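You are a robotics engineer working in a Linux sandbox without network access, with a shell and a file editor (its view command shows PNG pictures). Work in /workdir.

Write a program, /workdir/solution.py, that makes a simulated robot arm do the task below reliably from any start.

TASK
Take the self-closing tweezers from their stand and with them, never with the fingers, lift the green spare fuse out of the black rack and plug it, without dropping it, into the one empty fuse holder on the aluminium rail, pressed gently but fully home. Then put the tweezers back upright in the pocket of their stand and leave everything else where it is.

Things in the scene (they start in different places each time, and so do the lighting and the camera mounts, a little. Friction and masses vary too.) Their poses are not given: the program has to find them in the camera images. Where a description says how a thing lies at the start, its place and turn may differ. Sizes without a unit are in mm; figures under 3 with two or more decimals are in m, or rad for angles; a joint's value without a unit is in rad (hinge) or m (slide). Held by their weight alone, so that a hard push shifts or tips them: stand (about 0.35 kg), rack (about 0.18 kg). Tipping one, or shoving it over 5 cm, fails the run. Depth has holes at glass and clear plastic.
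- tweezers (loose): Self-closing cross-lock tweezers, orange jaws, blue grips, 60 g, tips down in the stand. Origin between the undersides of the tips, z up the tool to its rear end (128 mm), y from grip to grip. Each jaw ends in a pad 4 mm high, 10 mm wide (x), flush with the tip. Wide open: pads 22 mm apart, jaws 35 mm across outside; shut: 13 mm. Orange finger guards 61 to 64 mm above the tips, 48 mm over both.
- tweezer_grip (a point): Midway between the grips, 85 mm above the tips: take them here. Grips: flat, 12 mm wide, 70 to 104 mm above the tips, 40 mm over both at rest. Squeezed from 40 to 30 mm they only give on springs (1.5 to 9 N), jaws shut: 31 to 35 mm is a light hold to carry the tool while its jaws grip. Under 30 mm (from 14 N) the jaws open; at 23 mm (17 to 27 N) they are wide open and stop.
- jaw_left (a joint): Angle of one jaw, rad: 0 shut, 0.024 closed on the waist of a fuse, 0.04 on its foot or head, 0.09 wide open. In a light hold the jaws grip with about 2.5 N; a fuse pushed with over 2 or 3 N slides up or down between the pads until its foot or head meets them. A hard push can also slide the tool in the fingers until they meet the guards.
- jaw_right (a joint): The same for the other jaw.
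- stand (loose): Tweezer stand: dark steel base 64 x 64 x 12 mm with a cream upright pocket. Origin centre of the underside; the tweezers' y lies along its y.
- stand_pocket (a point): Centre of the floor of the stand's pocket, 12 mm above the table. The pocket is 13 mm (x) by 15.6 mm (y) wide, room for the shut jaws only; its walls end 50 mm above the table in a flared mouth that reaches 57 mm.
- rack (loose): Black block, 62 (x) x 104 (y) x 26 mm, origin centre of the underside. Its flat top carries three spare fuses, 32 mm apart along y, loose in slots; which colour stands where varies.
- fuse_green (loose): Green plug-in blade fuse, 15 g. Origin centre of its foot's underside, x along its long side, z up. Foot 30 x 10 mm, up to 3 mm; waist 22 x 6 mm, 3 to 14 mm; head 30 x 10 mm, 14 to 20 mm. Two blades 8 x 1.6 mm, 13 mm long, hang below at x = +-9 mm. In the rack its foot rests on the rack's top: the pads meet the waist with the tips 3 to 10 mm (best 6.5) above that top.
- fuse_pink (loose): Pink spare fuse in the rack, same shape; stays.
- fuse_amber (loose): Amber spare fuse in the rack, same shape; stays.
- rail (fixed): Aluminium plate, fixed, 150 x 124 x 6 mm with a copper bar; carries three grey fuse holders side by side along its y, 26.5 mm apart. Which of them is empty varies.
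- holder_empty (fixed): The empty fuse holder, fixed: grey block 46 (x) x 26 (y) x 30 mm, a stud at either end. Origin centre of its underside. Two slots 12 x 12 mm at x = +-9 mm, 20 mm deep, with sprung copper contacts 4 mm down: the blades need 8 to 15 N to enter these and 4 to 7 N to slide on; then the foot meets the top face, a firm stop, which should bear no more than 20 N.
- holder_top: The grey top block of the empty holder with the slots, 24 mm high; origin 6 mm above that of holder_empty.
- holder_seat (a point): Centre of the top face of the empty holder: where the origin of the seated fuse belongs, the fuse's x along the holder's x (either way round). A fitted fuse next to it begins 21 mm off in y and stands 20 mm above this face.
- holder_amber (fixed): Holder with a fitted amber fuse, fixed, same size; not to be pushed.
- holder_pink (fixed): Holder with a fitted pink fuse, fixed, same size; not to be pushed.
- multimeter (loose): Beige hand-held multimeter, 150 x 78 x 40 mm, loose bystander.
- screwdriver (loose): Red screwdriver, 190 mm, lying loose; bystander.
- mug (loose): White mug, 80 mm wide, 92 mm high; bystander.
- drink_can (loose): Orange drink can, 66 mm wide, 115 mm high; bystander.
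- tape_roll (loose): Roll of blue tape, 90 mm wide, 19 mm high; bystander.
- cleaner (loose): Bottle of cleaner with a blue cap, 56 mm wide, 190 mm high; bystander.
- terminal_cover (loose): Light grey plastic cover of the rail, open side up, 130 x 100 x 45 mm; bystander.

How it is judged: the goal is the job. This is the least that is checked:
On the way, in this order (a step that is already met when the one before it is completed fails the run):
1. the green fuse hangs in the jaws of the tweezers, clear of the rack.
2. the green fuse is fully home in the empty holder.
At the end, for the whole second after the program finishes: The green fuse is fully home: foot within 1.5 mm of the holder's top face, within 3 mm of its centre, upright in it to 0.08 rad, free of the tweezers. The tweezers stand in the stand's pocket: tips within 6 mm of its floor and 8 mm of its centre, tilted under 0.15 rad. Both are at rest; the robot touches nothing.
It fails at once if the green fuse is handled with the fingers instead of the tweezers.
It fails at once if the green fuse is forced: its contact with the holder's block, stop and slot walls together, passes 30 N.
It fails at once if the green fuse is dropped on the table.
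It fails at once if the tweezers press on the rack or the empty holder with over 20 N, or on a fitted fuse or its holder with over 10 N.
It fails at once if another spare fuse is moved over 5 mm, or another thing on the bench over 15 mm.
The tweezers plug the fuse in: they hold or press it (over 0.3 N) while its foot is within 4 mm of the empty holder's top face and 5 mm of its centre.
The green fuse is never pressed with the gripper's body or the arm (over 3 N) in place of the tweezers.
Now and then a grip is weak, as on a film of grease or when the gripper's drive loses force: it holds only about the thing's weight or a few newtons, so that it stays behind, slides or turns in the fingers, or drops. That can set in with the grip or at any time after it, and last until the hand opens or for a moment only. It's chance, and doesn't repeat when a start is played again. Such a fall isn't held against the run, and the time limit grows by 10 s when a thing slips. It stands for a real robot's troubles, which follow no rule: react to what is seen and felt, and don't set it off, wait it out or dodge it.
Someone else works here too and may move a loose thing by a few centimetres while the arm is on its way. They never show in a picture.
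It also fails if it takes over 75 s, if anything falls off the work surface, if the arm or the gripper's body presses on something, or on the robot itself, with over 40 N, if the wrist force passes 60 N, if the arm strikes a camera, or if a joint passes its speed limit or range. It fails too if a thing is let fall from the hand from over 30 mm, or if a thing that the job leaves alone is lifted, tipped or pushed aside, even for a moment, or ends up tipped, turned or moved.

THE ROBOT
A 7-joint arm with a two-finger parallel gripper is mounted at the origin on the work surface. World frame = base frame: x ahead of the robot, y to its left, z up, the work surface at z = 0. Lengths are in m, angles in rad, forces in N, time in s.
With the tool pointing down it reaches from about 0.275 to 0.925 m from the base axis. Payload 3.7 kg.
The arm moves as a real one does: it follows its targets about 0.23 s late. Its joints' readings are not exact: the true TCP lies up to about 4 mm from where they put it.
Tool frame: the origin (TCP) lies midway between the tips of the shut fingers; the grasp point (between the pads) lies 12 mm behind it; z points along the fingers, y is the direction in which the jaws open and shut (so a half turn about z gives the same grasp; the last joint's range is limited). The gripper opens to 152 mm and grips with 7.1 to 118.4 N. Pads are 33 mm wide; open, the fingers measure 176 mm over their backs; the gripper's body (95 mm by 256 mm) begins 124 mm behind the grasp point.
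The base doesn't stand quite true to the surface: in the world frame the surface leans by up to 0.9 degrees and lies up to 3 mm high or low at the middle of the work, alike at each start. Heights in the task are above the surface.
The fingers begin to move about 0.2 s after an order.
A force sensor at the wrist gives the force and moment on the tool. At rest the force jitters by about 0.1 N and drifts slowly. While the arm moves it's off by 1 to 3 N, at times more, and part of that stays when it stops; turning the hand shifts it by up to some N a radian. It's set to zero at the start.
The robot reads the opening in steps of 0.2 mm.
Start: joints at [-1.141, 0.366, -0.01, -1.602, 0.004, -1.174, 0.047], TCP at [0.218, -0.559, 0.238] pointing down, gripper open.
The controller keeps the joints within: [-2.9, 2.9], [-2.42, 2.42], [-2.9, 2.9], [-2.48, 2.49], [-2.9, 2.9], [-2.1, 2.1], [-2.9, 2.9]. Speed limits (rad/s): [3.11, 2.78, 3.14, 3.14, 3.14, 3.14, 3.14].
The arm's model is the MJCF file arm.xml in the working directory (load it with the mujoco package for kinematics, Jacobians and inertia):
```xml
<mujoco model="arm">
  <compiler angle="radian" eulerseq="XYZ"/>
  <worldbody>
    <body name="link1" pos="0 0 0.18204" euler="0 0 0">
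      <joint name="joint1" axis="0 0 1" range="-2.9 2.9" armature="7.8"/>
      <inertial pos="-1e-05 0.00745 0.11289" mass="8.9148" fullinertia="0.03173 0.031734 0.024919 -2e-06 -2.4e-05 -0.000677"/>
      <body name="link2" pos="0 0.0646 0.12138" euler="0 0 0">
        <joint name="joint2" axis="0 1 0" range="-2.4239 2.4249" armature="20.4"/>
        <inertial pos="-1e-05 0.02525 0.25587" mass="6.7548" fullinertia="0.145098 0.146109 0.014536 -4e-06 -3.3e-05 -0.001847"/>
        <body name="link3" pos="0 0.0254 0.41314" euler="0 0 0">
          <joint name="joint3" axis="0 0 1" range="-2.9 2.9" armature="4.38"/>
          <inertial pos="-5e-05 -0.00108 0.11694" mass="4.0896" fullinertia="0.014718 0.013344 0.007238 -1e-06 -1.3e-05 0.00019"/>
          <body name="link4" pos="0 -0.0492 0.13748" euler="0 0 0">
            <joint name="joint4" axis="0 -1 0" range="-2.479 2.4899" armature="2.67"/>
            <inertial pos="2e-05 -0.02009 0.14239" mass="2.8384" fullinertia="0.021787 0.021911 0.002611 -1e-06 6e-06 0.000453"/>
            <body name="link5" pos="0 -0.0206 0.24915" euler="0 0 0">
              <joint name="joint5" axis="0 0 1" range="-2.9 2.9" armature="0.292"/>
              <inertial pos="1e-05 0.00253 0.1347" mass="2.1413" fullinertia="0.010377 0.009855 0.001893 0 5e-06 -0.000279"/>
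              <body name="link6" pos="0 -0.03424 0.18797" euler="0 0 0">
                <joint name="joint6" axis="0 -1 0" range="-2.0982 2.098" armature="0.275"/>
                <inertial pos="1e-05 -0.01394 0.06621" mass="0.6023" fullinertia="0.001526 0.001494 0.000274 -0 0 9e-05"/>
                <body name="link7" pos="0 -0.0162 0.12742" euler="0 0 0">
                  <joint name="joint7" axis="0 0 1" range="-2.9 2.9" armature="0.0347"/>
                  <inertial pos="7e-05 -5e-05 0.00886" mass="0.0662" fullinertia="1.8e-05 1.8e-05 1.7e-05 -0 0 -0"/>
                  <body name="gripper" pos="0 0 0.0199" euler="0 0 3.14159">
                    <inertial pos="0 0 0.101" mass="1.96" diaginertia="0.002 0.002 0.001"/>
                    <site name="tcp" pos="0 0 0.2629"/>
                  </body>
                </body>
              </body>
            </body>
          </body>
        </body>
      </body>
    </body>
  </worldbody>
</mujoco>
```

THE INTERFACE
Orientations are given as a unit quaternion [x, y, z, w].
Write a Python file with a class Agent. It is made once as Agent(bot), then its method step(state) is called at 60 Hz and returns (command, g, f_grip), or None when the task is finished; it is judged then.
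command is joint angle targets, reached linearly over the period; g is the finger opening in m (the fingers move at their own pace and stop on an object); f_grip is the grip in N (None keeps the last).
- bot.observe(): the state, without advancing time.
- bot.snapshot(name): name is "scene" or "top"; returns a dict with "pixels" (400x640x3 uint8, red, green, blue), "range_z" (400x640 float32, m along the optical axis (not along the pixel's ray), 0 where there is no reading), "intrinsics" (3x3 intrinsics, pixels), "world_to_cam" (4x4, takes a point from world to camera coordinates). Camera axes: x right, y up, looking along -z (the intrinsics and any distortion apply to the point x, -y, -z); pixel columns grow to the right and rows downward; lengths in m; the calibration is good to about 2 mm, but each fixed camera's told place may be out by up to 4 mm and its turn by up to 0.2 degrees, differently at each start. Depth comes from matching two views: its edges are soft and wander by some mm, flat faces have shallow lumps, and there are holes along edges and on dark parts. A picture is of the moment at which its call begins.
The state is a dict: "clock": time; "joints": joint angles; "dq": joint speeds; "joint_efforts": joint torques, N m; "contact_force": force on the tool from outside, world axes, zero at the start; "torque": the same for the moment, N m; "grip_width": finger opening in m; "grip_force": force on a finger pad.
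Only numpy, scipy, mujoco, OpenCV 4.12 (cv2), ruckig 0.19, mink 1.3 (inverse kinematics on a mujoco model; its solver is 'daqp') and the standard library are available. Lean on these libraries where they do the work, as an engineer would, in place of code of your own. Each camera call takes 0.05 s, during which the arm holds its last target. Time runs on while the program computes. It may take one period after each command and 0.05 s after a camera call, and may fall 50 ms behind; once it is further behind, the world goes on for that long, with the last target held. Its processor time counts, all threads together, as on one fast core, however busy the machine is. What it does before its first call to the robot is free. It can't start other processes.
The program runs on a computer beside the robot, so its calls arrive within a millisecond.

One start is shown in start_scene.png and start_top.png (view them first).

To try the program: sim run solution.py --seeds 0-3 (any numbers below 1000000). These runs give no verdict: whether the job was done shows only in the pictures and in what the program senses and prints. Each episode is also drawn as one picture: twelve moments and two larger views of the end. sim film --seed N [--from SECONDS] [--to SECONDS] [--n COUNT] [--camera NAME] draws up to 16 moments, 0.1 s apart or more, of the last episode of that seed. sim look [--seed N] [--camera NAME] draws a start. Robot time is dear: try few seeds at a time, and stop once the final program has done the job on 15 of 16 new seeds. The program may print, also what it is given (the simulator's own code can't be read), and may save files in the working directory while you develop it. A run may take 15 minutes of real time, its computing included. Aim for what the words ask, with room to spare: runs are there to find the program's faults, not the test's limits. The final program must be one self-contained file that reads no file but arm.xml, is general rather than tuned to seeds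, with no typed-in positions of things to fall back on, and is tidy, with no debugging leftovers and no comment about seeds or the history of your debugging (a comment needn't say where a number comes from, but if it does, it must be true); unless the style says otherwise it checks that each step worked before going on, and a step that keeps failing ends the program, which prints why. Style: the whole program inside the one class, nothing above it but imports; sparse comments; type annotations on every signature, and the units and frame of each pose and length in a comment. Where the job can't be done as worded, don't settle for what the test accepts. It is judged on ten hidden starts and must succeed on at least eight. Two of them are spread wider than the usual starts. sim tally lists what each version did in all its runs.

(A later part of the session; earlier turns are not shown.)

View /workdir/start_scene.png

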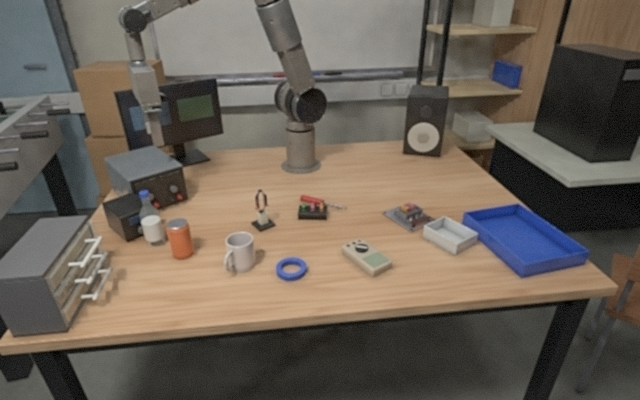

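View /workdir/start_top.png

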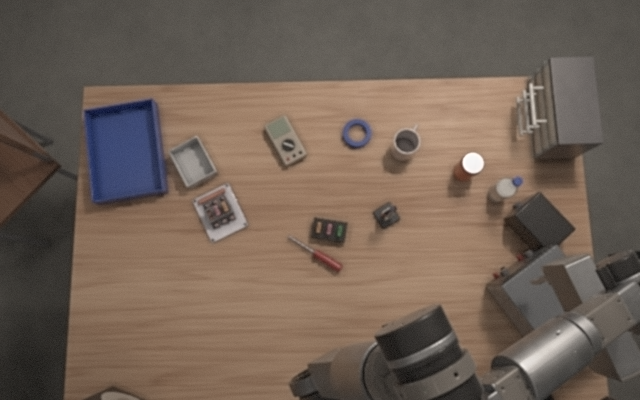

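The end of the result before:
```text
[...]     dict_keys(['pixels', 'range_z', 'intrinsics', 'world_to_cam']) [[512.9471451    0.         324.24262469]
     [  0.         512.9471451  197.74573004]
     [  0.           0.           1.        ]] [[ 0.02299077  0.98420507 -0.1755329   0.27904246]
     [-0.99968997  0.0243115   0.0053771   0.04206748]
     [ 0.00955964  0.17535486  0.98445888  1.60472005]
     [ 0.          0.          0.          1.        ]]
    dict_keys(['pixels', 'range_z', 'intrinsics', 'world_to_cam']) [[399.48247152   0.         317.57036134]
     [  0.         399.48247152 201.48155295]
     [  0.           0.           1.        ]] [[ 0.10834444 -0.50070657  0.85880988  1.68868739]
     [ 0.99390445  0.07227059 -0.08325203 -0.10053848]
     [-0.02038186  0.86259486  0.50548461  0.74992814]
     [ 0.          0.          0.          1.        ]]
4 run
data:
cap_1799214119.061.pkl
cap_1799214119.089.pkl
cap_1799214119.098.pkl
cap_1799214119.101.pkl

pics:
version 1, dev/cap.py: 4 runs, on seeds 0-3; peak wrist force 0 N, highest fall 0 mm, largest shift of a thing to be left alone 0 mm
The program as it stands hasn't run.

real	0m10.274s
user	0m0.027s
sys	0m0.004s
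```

```bash
cd /workdir; cat > dev/v.py <<'E'
import numpy as np, pickle, glob, cv2
fs=sorted(glob.glob('data/cap_*'))
rows=[]
for f in fs:
    d=pickle.load(open(f,'rb'))
    print(f,np.linalg.inv(d['top'][0]['world_to_cam'])[:3,3])
    a=np.stack([s['pixels'] for s in d['top']]).astype(float); z=np.stack([s['range_z'] for s in d['top']])
    print(a.std(0).mean(), np.median(z.std(0)))
    rows.append(cv2.resize(a.mean(0)[140:290,160:480].astype(np.uint8),None,fx=3,fy=3,interpolation=cv2.INTER_CUBIC))
cv2.imwrite('pics/a.png',np.vstack([np.hstack(rows[:2]),np.hstack(rows[2:])])[...,::-1])
rows=[]
for f in fs:
    d=pickle.load(open(f,'rb'))
    a=np.stack([s['pixels'] for s in d['scene']]).astype(float)
    rows.append(cv2.resize(a.mean(0)[160:270,210:450].astype(np.uint8),None,fx=4,fy=4,interpolation=cv2.INTER_CUBIC))
cv2.imwrite('pics/b.png',np.vstack([np.hstack(rows[:2]),np.hstack(rows[2:])])[...,::-1])
E
python dev/v.py; sim look --seed 0; sim look --seed 0 --camera foo; python -c "import matplotlib"
```

View /workdir/pics/a.png

View /workdir/pics/b.png

```text
data/cap_1799214119.061.pkl [0.27096141 0.03089265 1.57786755]
1.798810854184274 0.0043311715
data/cap_1799214119.089.pkl [0.25607583 0.04101938 1.6004758 ]
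1.8375807677954086 0.0045448844
data/cap_1799214119.098.pkl [0.27904246 0.04206748 1.60472005]
1.8605656501709793 0.0044403314
data/cap_1799214119.101.pkl [0.2657709  0.05897105 1.60324285]
1.8702485897503405 0.004506046
picture: /workdir/pics/look_1.png
refused: cameras: scene, top
Traceback (most recent call last):
  File "<string>", line 1, in <module>
    import matplotlib
ModuleNotFoundError: No module named 'matplotlib'
```

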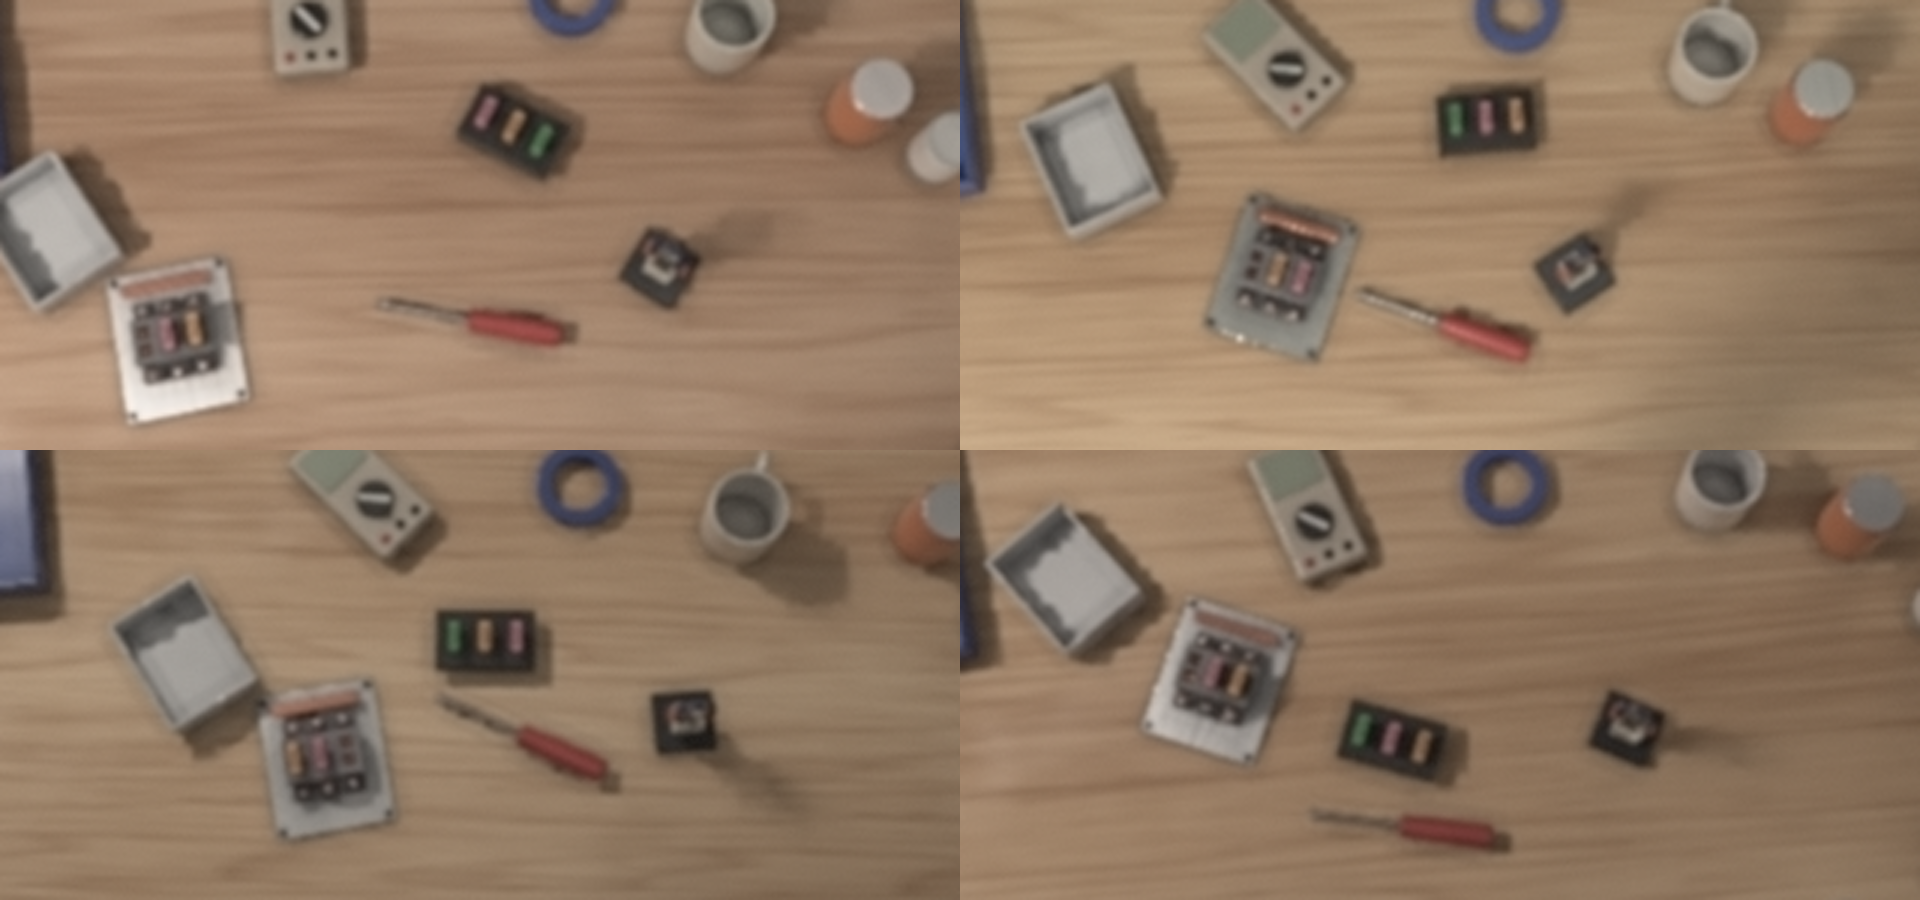

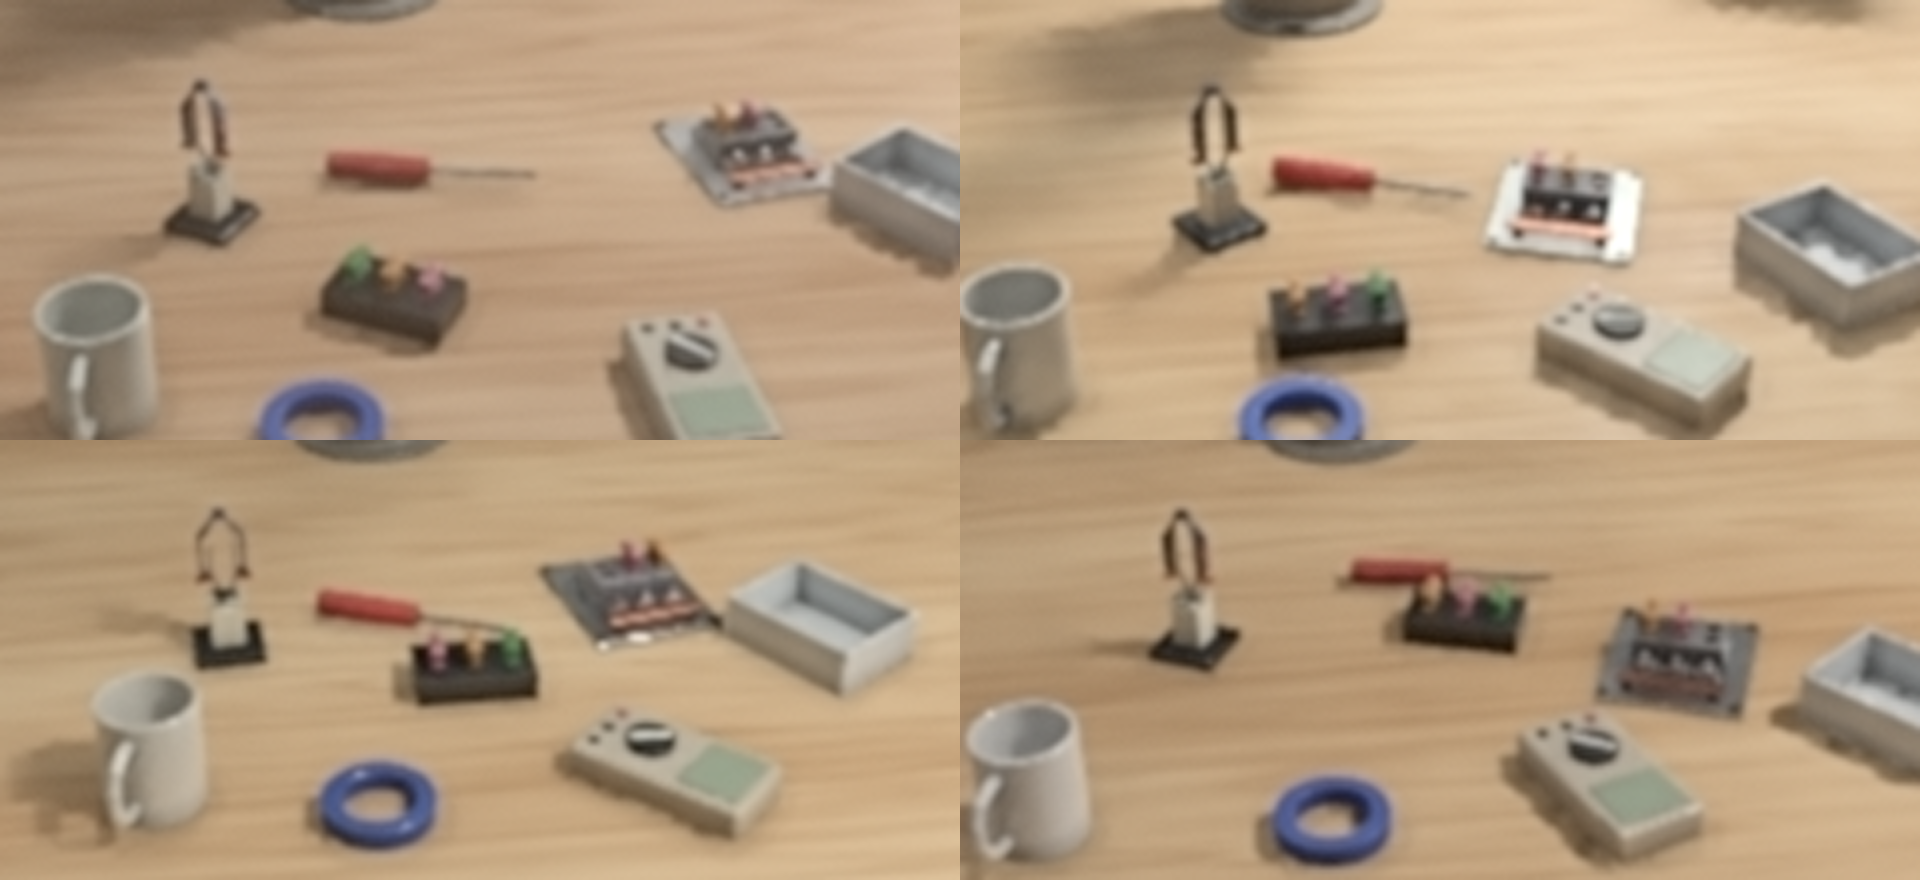

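```bash
cd /workdir; cat > dev/v2.py <<'E'
import numpy as np, pickle, glob, cv2
fs=sorted(glob.glob('data/cap_*'))
def cloud(ss):
    z=np.stack([s['range_z'] for s in ss]); n=(z>0).sum(0); z=z.sum(0)/np.maximum(n,1)
    K=ss[0]['intrinsics'];T=np.linalg.inv(ss[0]['world_to_cam'])
    v,u=np.mgrid[:400,:640]
    p=np.stack([(u-K[0,2])/K[0,0]*z,-(v-K[1,2])/K[1,1]*z,-z],-1)
    return p@T[:3,:3].T+T[:3,3], n>0
rows=[]
for f in fs:
    d=pickle.load(open(f,'rb'))
    r=[]
    for n in ('top','scene'):
        P,ok=cloud(d[n])
        m=ok&(P[...,0]>.25)&(P[...,0]<.95)&(abs(P[...,1])<.55)&(abs(P[...,2])<.02)
        for i in range(5):
            c=np.linalg.lstsq(np.c_[P[m][:,0]-.55,P[m][:,1],np.ones(m.sum())],P[m][:,2],rcond=None)[0]
            h=P[...,2]-c[0]*(P[...,0]-.55)-c[1]*P[...,1]-c[2]
            m&=abs(h)<.006
        print(n,c,h[m].std())
        im=cv2.applyColorMap(np.clip((h+.01)/.08*255,0,255).astype(np.uint8),cv2.COLORMAP_TURBO); im[~ok]=0
        r.append(cv2.resize(im[140:290,160:480],None,fx=3,fy=3,interpolation=cv2.INTER_NEAREST))
    rows.append(np.hstack(r))
cv2.imwrite('pics/a.png',np.vstack(rows[:3]))
E
python dev/v2.py
```

View /workdir/pics/a.png

View /workdir/pics/look_1.png

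```text
top [-0.00662465 -0.01172046 -0.00370515] 0.002260769431527722
scene [-0.01188464 -0.01042991  0.00850927] 0.001759429828963042
top [-0.0082468  -0.00958861 -0.00620149] 0.002309145471694115
scene [-0.00689005 -0.01092044 -0.004015  ] 0.0017247510705524494
top [-0.00607745 -0.01573338  0.00376619] 0.002388573890736449
scene [-0.00776767 -0.01411158 -0.0022823 ] 0.001809099889575059
top [-0.00365698 -0.01321725  0.00331005] 0.0024272540457989235
scene [-0.00762907 -0.0098881  -0.0035676 ] 0.0018455187460989244
```

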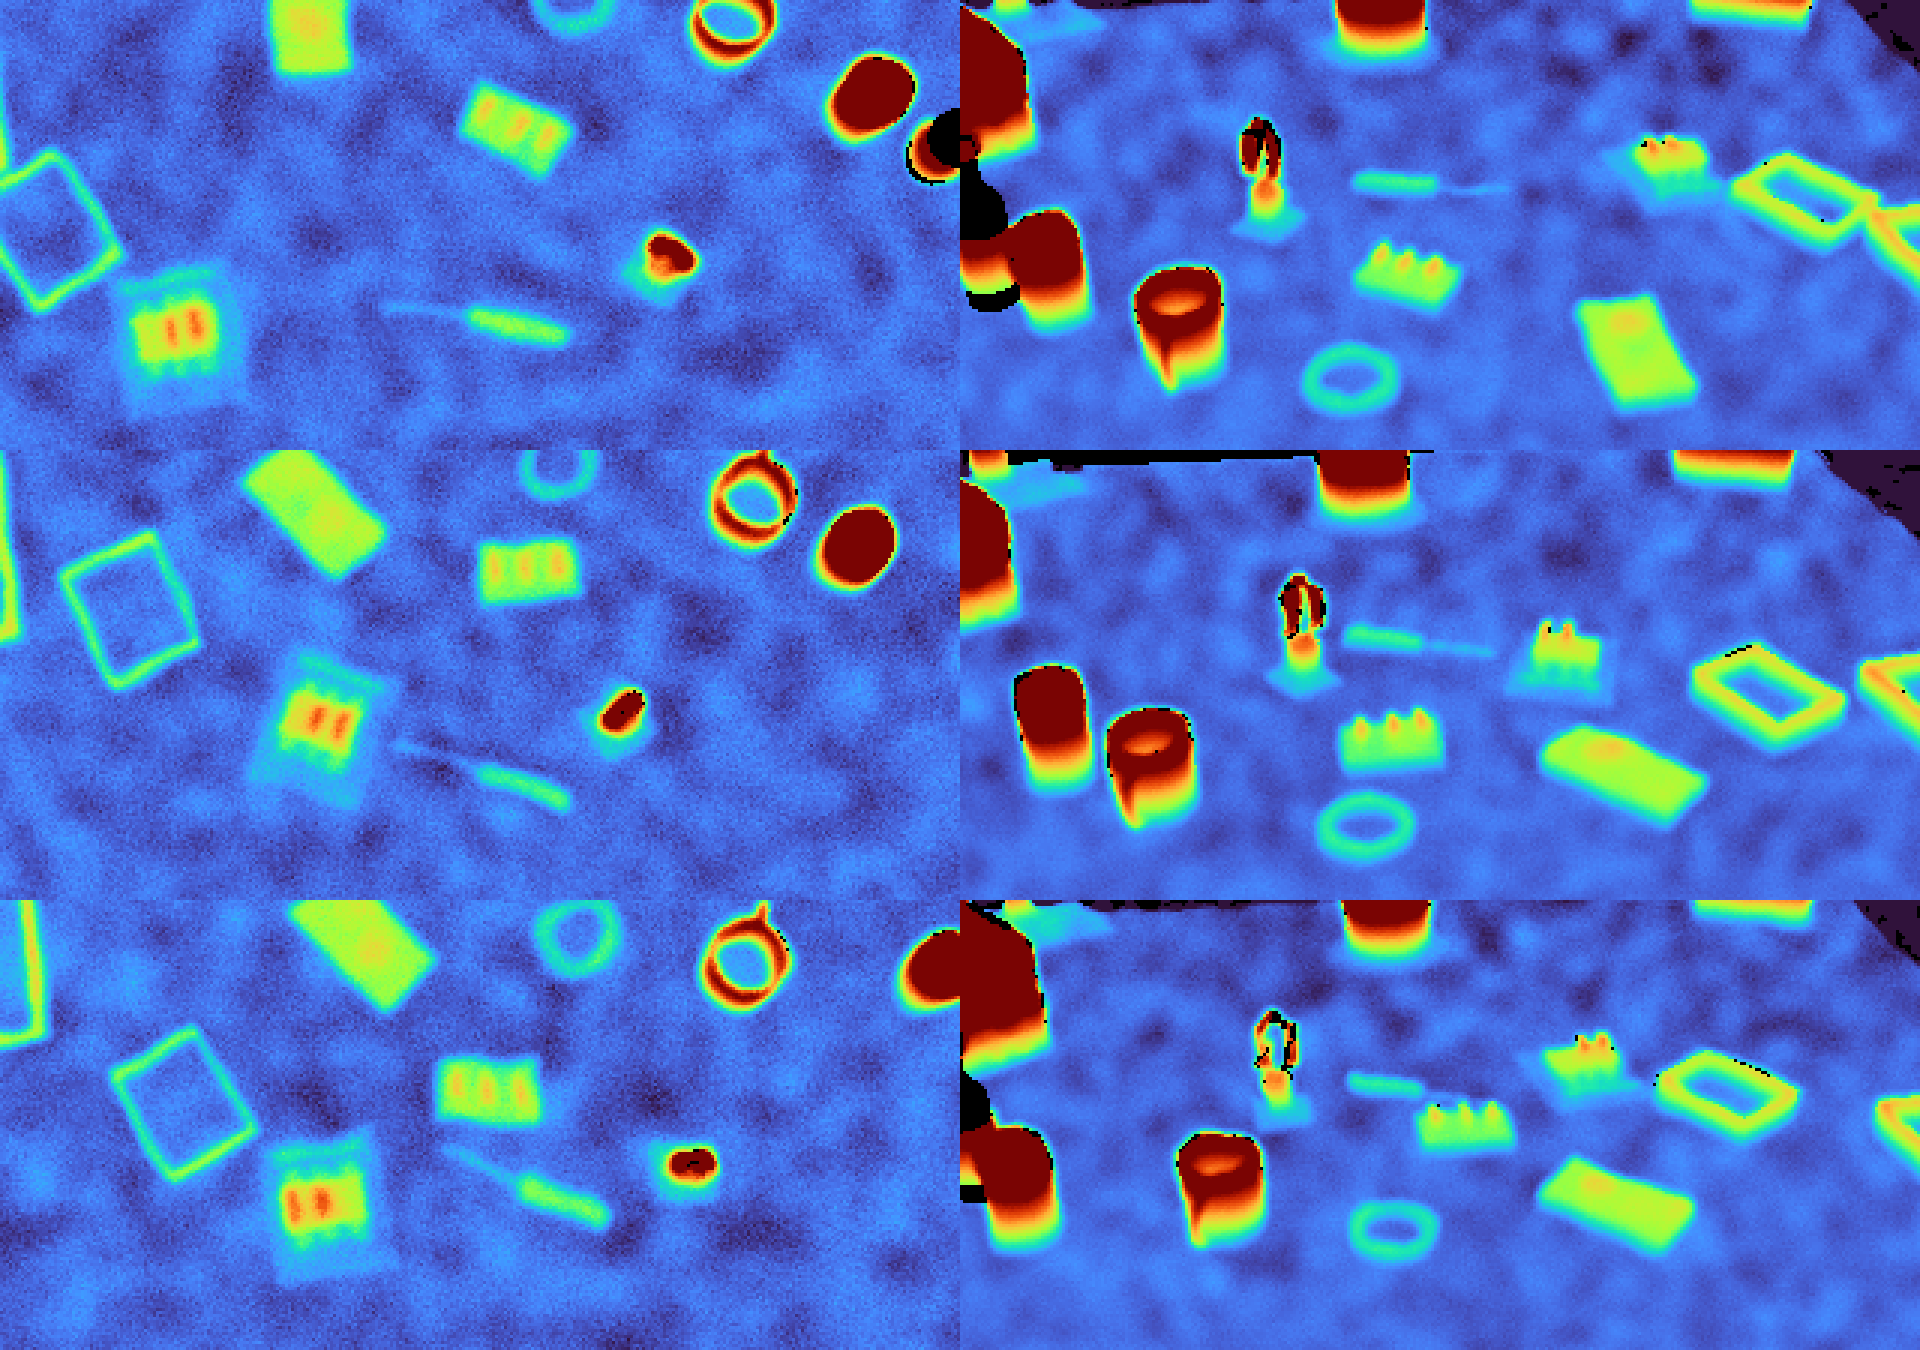

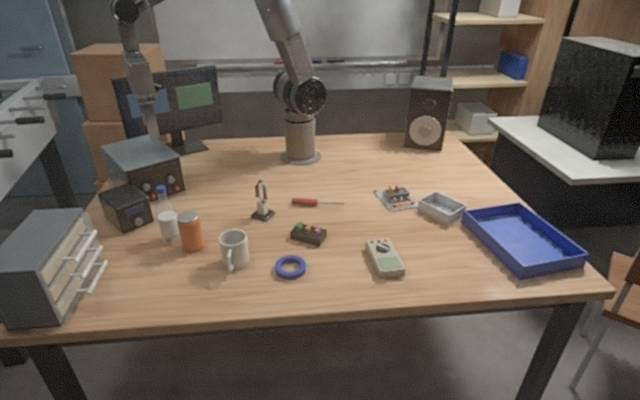

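```bash
cd /workdir; cat > dev/v3.py <<'E'
import numpy as np, pickle, glob, cv2
fs=sorted(glob.glob('data/cap_*'))
ct=[[(178,340),(515,130),(660,265)],[(1283-960,275),(1488-960,120),(1575-960,270)],[(327,760-450),(485,640-450),(685,720-450)],[(1222-960,680-450),(1393-960,740-450),(1628-960,728-450)]]
cs=[[(750,150),(395,295),(210,165)],[(1565-960,205),(1338-960,315),(1218-960,170)],[(635,595-440),(475,665-440),(225,590-440)],[(1678-960,660-440),(1465-960,615-440),(1192-960,590-440)]]
for name,c,o,s in(('top',ct,(160,140),3),('scene',cs,(210,160),4)):
  cols=[]
  for f,cc in zip(fs,c):
    d=pickle.load(open(f,'rb'))
    a=np.stack([s_['pixels'] for s_ in d[name]]).astype(np.float32).mean(0)
    a=a+1.2*(a-cv2.GaussianBlur(a,(0,0),1.0))
    a=(255*(np.clip(a,0,255)/255)**.7).astype(np.uint8)
    r=[]
    for (u,v),w in zip(cc,(30,15,24)):
        u=int(o[0]+u/s);v=int(o[1]+v/s)
        if w==15: continue
        r.append(cv2.resize(a[v-w:v+w,u-w:u+w],(480,480),interpolation=cv2.INTER_LANCZOS4))
    cols.append(np.vstack(r))
  cv2.imwrite(f'pics/{name}.png',np.hstack(cols)[...,::-1])
E
python dev/v3.py
```

View /workdir/pics/top.png

View /workdir/pics/scene.png

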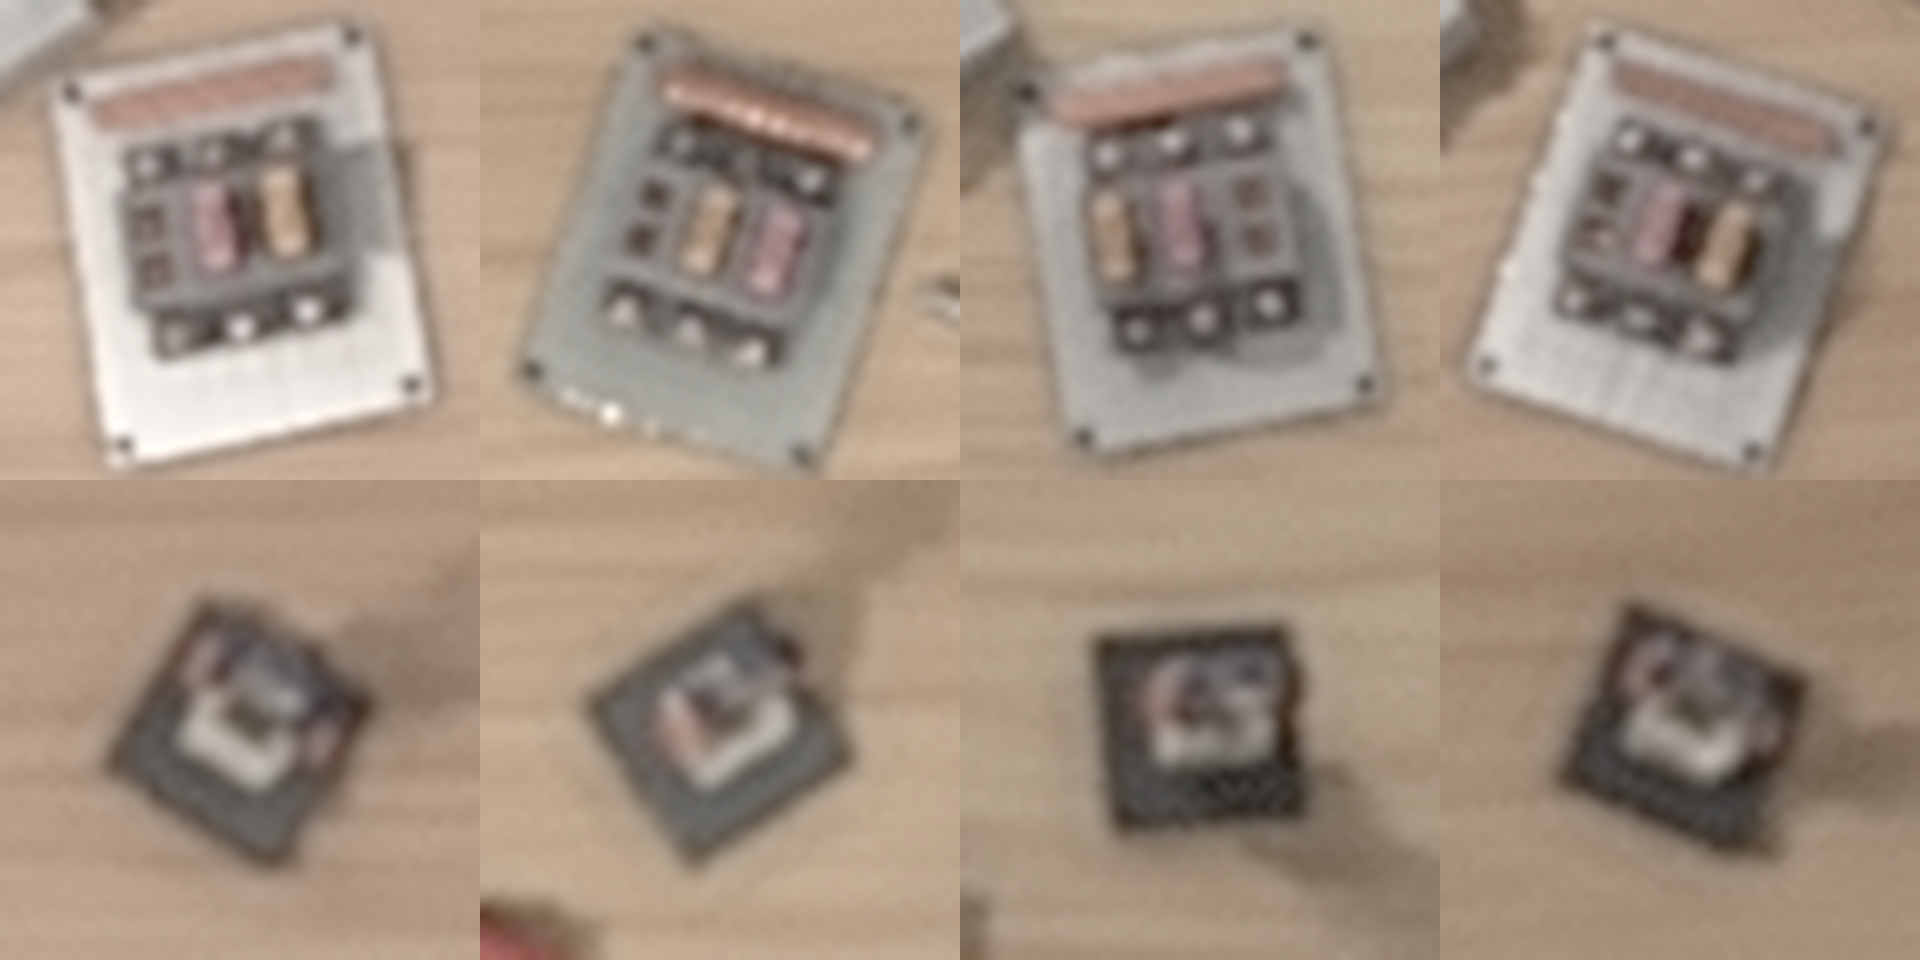

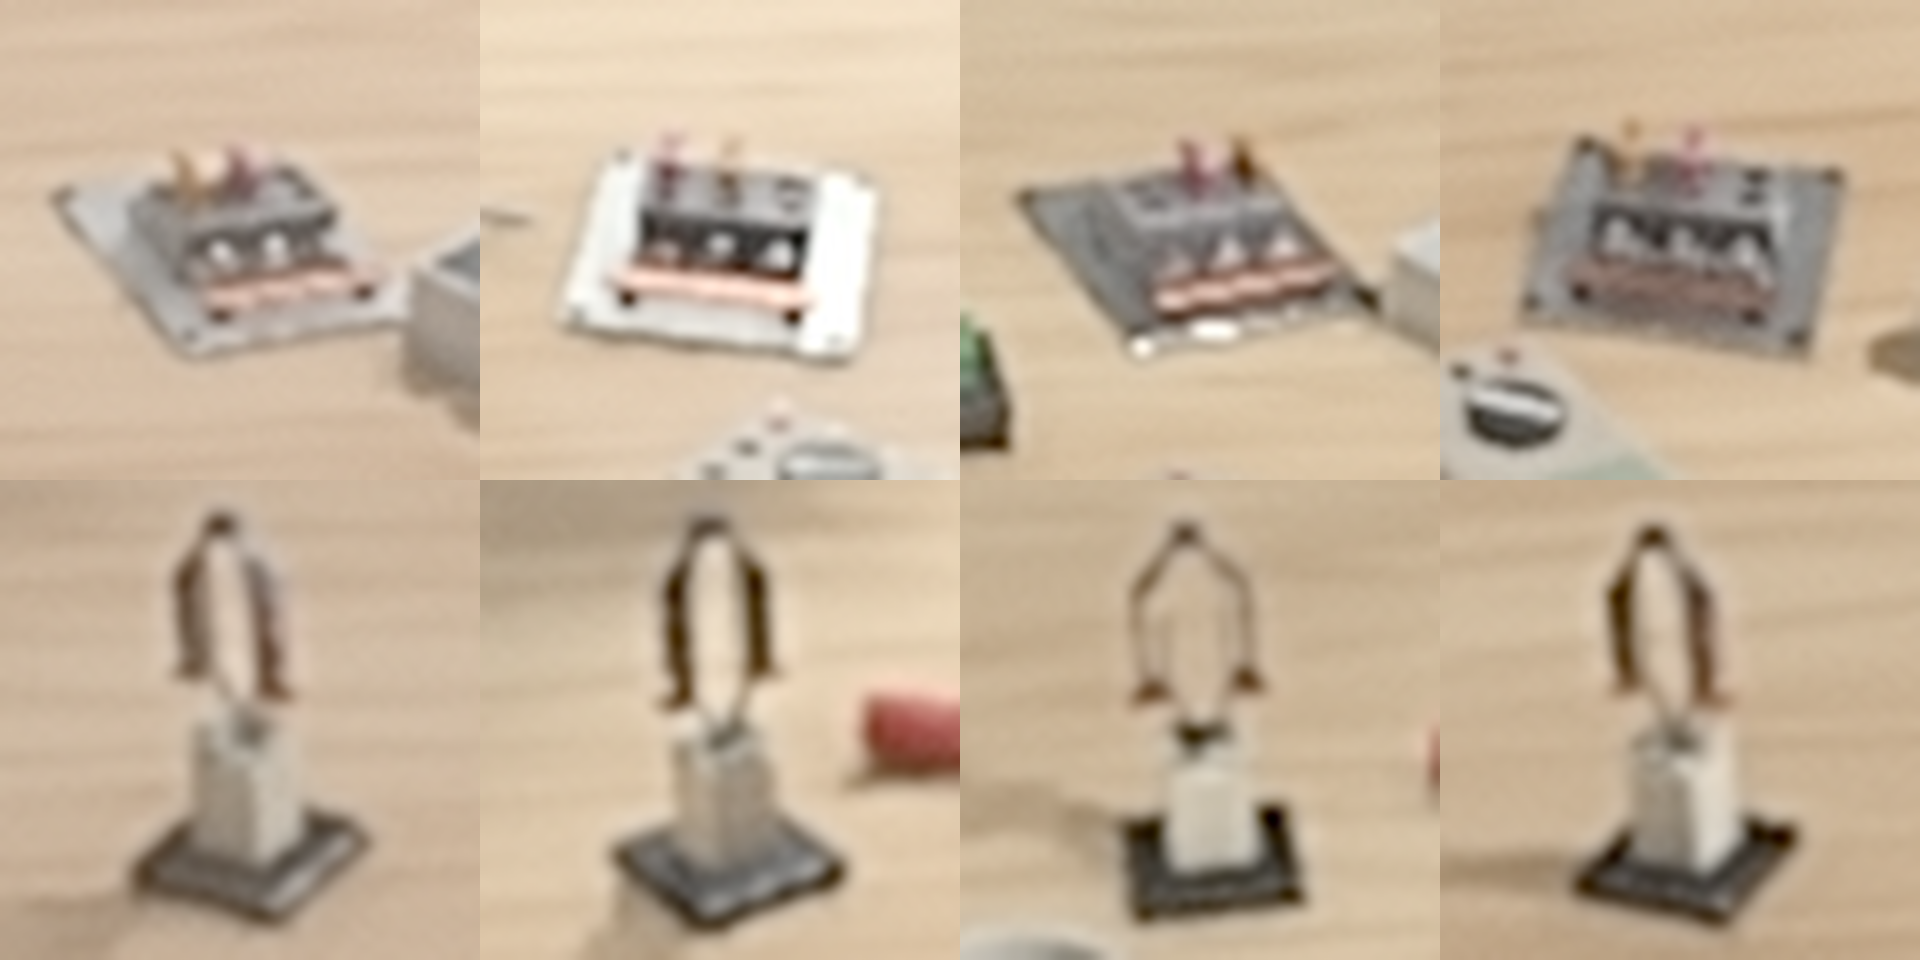

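```bash
cd /workdir; cat > dev/exp1.py <<'E'
import numpy as np, pickle, mujoco, mink, ruckig
from scipy.spatial.transform import Rotation as Rot
class Agent:
    def __init__(s, bot):
        s.bot=bot
        s.m=mujoco.MjModel.from_xml_path('arm.xml'); s.d=mujoco.MjData(s.m)
        s.cfg=mink.Configuration(s.m)
        s.task=mink.FrameTask('tcp','site',1.0,1.0)
        s.post=mink.PostureTask(s.m,[0,0,.05,0,0,0,0]); s.post.set_target(np.zeros(7))
        s.st=bot.observe(); s.q=s.st['joints'].copy(); s.cfg.update(s.q)
        p,R=s.fk(s.q); print(p,R)
        s.x=np.r_[p,np.arctan2(R[1,0],R[0,0]),0]; s.g=.15; s.f=40
        s.log=[]; s.pics={}; s.gen=s.main(); s.tag=''
    def fk(s,q):
        s.d.qpos[:]=q; mujoco.mj_kinematics(s.m,s.d); return s.d.site_xpos[0].copy(), s.d.site_xmat[0].reshape(3,3).copy()
    def ik(s):
        R=Rot.from_euler('y',s.x[4])*Rot.from_euler('xz',[np.pi,s.x[3]])
        s.task.set_target(mink.SE3.from_rotation_and_translation(mink.SO3.from_matrix(R.as_matrix()),s.x[:3]))
        for _ in range(2):
            s.cfg.integrate_inplace(mink.solve_ik(s.cfg,[s.task,s.post],1/60,'daqp',1e-6),1/60)
        s.q=s.cfg.q.copy()
    def move(s,x,v=.4,stop=None):
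        o=ruckig.Ruckig(5,1/60);i=ruckig.InputParameter(5);u=ruckig.OutputParameter(5)
        i.current_position=list(s.x);i.target_position=list(x);i.max_velocity=[v]*3+[1.2,.6];i.max_acceleration=[1]*3+[3,2];i.max_jerk=[6]*3+[20,20]
        while True:
            r=o.update(i,u);s.x=np.array(u.new_position);u.pass_to_input(i);yield
            if r!=ruckig.Result.Working or (stop and stop()):return
    def wait(s,t):
        for _ in range(int(t*60)):yield
    def snap(s,n):
        s.pics[n]=dict(q=s.st['joints'],w=s.st['grip_width'],scene=[s.bot.snapshot('scene') for _ in range(4)],top=[s.bot.snapshot('top') for _ in range(2)])
    def main(s):
        a=s.bot.snapshot('top');K=a['intrinsics'];T=np.linalg.inv(a['world_to_cam'])
        u,v=160+660/3-.33,140+267/3-.33
        d=T[:3,:3]@[(u-K[0,2])/K[0,0],-(v-K[1,2])/K[1,1],-1]; p=T[:3,3]+d*(.010-T[2,3])/d[2]; print(p)
        yaw=-.55
        yaw+=np.pi*np.round((s.x[3]+.8-yaw)/np.pi)
        s.g=.08
        yield from s.move([*s.x[:2],.28,s.x[3],0])
        yield from s.move([*p[:2],.28,yaw,0])
        yield from s.move([*p[:2],.16,yaw,0]); yield from s.wait(.6); s.snap('hover')
        s.tag='down';yield from s.move([*p[:2],.088,yaw,0],.1); yield from s.wait(.6); s.snap('around')
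        s.tag='close';s.g=.046;yield from s.wait(1)
        s.g=.036;yield from s.wait(1); s.snap('held')
        F=s.st['contact_force'].copy();s.tag='slide'
        yield from s.move([*p[:2],.066,yaw,0],.008,lambda:s.st['contact_force'][2]-F[2]>14); yield from s.wait(1)
        z=s.x[2]-0
        s.tag='lift';s.g=.032;yield from s.wait(.6)
        yield from s.move([*p[:2],.16,yaw,0],.08); yield from s.wait(.6); s.snap('lifted')
        s.tag='show'
        yield from s.move([*p[:2],.35,yaw,0])
        y0=np.pi*np.round(yaw/np.pi)
        yield from s.move([1.12,-.08,.62,y0,-1.1]); yield from s.wait(.6); s.snap('show0')
        s.tag='open';s.g=.022;yield from s.wait(1); s.snap('show0open')
        s.g=.032;s.tag='shut';yield from s.wait(1)
        for k,dy in enumerate((.6,1.57)):
            yield from s.move([1.12,-.08,.62,y0+dy,-1.1]); yield from s.wait(.6); s.snap(f'show{k+1}')
        yield from s.move([*p[:2],.35,yaw,0])
        yield from s.move([*p[:2],.135,yaw,0]); yield from s.wait(.6)
        F=s.st['contact_force'].copy();s.tag='back'
        yield from s.move([*p[:2],z+.002,yaw,0],.02,lambda:s.st['contact_force'][2]-F[2]>8); yield from s.wait(1)
        s.g=.08;yield from s.wait(1)
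        yield from s.move([*p[:2],.2,yaw,0]); yield from s.wait(.6)
    def step(s,st):
        s.st=st
        s.log.append((s.tag,np.r_[st['clock'],s.x[:3],s.fk(st['joints'])[0],st['contact_force'],st['torque'],s.g,st['grip_width'],st['grip_force']]))
        try: next(s.gen)
        except StopIteration:
            pickle.dump((s.log,s.pics),open('data/exp1.pkl','wb'));return None
        s.ik();return s.q,s.g,s.f
E
python - <<'E'
import mujoco,numpy as np
m=mujoco.MjModel.from_xml_path('arm.xml');d=mujoco.MjData(m);d.qpos[:]=[-1.141, 0.366, -0.01, -1.602, 0.004, -1.174, 0.047];mujoco.mj_kinematics(m,d);print(d.site_xpos,d.site_xmat.reshape(3,3))
import sys;sys.path.insert(0,'dev');import exp1,pickle,glob,time
c=pickle.load(open(sorted(glob.glob('data/cap*'))[0],'rb'))
class B:
    def observe(s):return c['st']
    def snapshot(s,n):return c[n][0]
a=exp1.Agent(B());st=dict(c['st']);Q=[];t=time.time()
while (r:=a.step(st)):st['joints']=r[0];Q.append(r[0])
Q=np.array(Q);print(len(Q)/60,time.time()-t,Q.min(0),Q.max(0),abs(np.diff(Q,axis=0)).max(0)*60)
L=np.array([l[1] for l in a.log]);print(abs(L[:,1:4]-L[:,4:7]).max())
E
```

```text
[[ 0.21808448 -0.5587079   0.23850649]] [[ 3.63399230e-01 -9.31633510e-01 -5.74698966e-05]
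 [-9.31633429e-01 -3.63399223e-01  3.99084845e-04]
 [-3.92685331e-04 -9.14862487e-05 -9.99999919e-01]]
[ 0.21785541 -0.55851185  0.23776277] [[ 3.63347919e-01 -9.31653386e-01 -5.08437228e-04]
 [-9.31652274e-01 -3.63348271e-01  1.43990180e-03]
 [-1.52622918e-03 -4.94986224e-05 -9.99998834e-01]]
[ 0.48373902 -0.16276178  0.01      ]
34.28333333333333 0.8103153705596924 [-1.14842092e+00  1.33503201e-01 -4.52706247e-09 -2.01029093e+00
 -4.77594790e-09 -1.36858752e+00 -1.68293289e+00] [-6.61206479e-02  6.30824773e-01  6.09299984e-08 -7.95176814e-01
  1.09536569e-01 -6.18920483e-01  2.96243683e-01] [9.51401185e-01 4.66721888e-01 3.61805434e-07 6.36924165e-01
 1.37296859e-01 8.92186279e-01 1.20000000e+00]
3.2322203802337413e-09
```

```bash
cd /workdir; sed -i 's/1.12,-.08,.62/1.12,-.08,.47/g; s/,-1.1\]/,-.65]/g' dev/exp1.py
python - <<'E' && sim run dev/exp1.py --seeds 0
import numpy as np
import sys;sys.path.insert(0,'dev');import exp1,pickle,glob,time
c=pickle.load(open(sorted(glob.glob('data/cap*'))[0],'rb'))
class B:
    def observe(s):return c['st']
    def snapshot(s,n):return c[n][0]
a=exp1.Agent(B());st=dict(c['st']);Q=[];t=time.time()
while (r:=a.step(st)):st['joints']=r[0];Q.append(r[0])
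Q=np.array(Q);print(len(Q)/60,time.time()-t,Q.min(0),Q.max(0),abs(np.diff(Q,axis=0)).max(0)*60)
assert abs(np.diff(Q,axis=0)).max()*60<2
E
```

```text
[ 0.21785541 -0.55851185  0.23776277] [[ 3.63347919e-01 -9.31653386e-01 -5.08437228e-04]
 [-9.31652274e-01 -3.63348271e-01  1.43990180e-03]
 [-1.52622918e-03 -4.94986224e-05 -9.99998834e-01]]
[ 0.48373902 -0.16276178  0.01      ]
34.2 0.8528962135314941 [-1.14842092  0.01392862 -0.00318695 -2.35461944 -2.10987952 -2.0982
 -1.63548827] [ 0.35906772  1.5598297   1.0683278   1.76897345  0.04889503 -0.12031711
  0.29624368] [  1.24916644  72.9319551    4.11395834 164.81844383   5.42197819
  91.95721849   4.2981956 ]
Traceback (most recent call last):
  File "<stdin>", line 10, in <module>
AssertionError
```

```bash
cd /workdir; sed -i 's/1.12,-.08,.47/1.06,-.08,.47/g; s/,-.65\]/,-.8]/g' dev/exp1.py
python - <<'E' && sim run dev/exp1.py --seeds 0
import numpy as np
import sys;sys.path.insert(0,'dev');import exp1,pickle,glob,time
c=pickle.load(open(sorted(glob.glob('data/cap*'))[0],'rb'))
class B:
    def observe(s):return c['st']
    def snapshot(s,n):return c[n][0]
a=exp1.Agent(B());st=dict(c['st']);Q=[];t=time.time()
while (r:=a.step(st)):st['joints']=r[0];Q.append(r[0])
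Q=np.array(Q);print(len(Q)/60,time.time()-t,Q.min(0),Q.max(0),abs(np.diff(Q,axis=0)).max(0)*60)
assert abs(np.diff(Q,axis=0)).max()*60<2.3
E
```

```text
[ 0.21785541 -0.55851185  0.23776277] [[ 3.63347919e-01 -9.31653386e-01 -5.08437228e-04]
 [-9.31652274e-01 -3.63348271e-01  1.43990180e-03]
 [-1.52622918e-03 -4.94986224e-05 -9.99998834e-01]]
[ 0.48373902 -0.16276178  0.01      ]
34.05 0.7642853260040283 [-1.14842092e+00  1.36872628e-01 -4.52706247e-09 -2.01029093e+00
 -4.77594790e-09 -1.36858752e+00 -1.65957652e+00] [-6.49454319e-02  6.48272933e-01  2.75180827e-08 -8.84115035e-01
  7.01897690e-02 -7.13575534e-01  2.96243683e-01] [9.51401185e-01 4.88901876e-01 2.71779312e-07 7.00173906e-01
 1.12320604e-01 8.92186279e-01 1.20000000e+00]
seed 0: stopped at 34.32 s: the program stopped with an error, or used up its computing time (34.32 s)
  peaks (forces smoothed over 0.04 s; joint_speed as a share of its limit): {'wrist_N': 29.17, 'joint_speed': 0.38}
  printed:
    Traceback (most recent call last):
      File "/workdir/dev/exp1.py", line 67, in step
        try: next(s.gen)
             ~~~~^^^^^^^
    StopIteration
    
    During handling of the above exception, another exception occurred:
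    
    Traceback (most recent call last):
      File "/workdir/dev/exp1.py", line 69, in step
        pickle.dump((s.log,s.pics),open('data/exp1.pkl','wb'));return None
        ~~~~~~~~~~~^^^^^^^^^^^^^^^^^^^^^^^^^^^^^^^^^^^^^^^^^^^
    OSError: [Errno 27] File too large
    [ 0.21785541 -0.55851185  0.23776277] [[ 3.63347919e-01 -9.31653386e-01 -5.08437228e-04]
     [-9.31652274e-01 -3.63348271e-01  1.43990180e-03]
     [-1.52622918e-03 -4.94986224e-05 -9.99998834e-01]]
    [ 0.48373902 -0.16276178  0.01      ]
seed 0 drawn, picture: /workdir/pics/film_5_0.png
1 run
```

View /workdir/pics/film_5_0.png

```bash
cd /workdir; ls -l data; cat > dev/part.py <<'E'
import pickle,io
# recover what was written of the truncated pickle
u=pickle._Unpickler(open('data/exp1.pkl','rb'))
try:u.load()
except Exception as e:print(repr(e))
st=[x for s in u.metastack for x in s]+u.stack
log=[x for x in st if isinstance(x,list) and len(x)>1000][0]
pics={}
for i,x in enumerate(st[:-1]):
    if isinstance(x,str) and isinstance(st[i+1],dict) and 'scene' in st[i+1]:pics[x]=st[i+1]
print(len(log),pics.keys())
pickle.dump((log,pics),open('data/exp1b.pkl','wb'))
E
python dev/part.py
```

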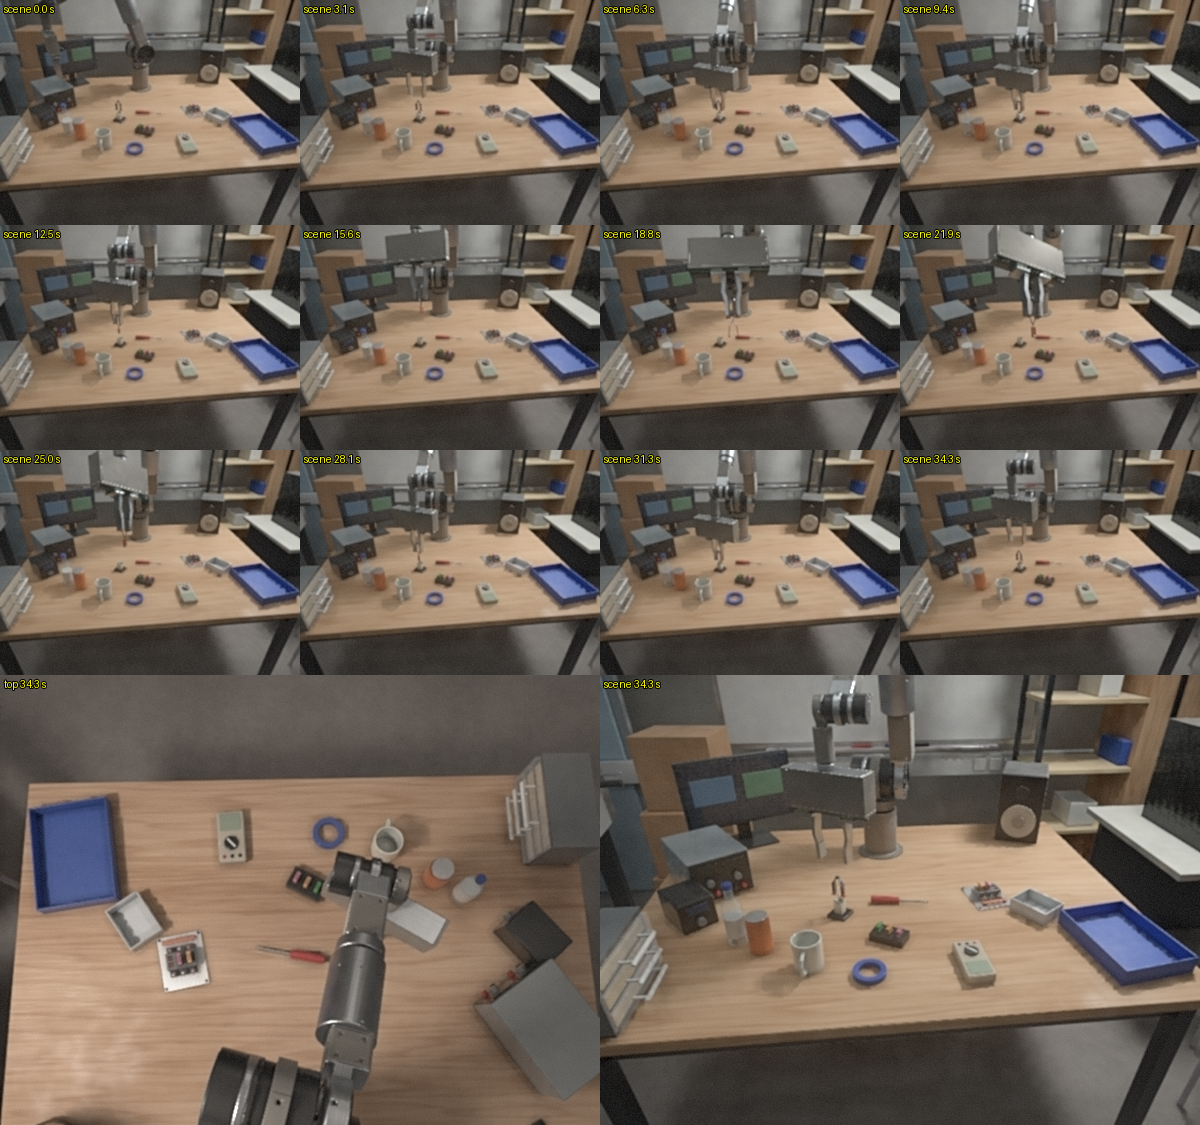

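```text
total 177568
-rw-r--r-- 1 agent agent 28679083 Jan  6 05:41 cap_1799214119.061.pkl
-rw-r--r-- 1 agent agent 28679083 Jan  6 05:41 cap_1799214119.089.pkl
-rw-r--r-- 1 agent agent 28679083 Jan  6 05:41 cap_1799214119.098.pkl
-rw-r--r-- 1 agent agent 28679083 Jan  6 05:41 cap_1799214119.101.pkl
-rw-r--r-- 1 agent agent 67108864 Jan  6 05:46 exp1.pkl
EOFError()
1913 dict_keys(['hover', 'around', 'held', 'lifted', 'show0', 'show0open'])
```

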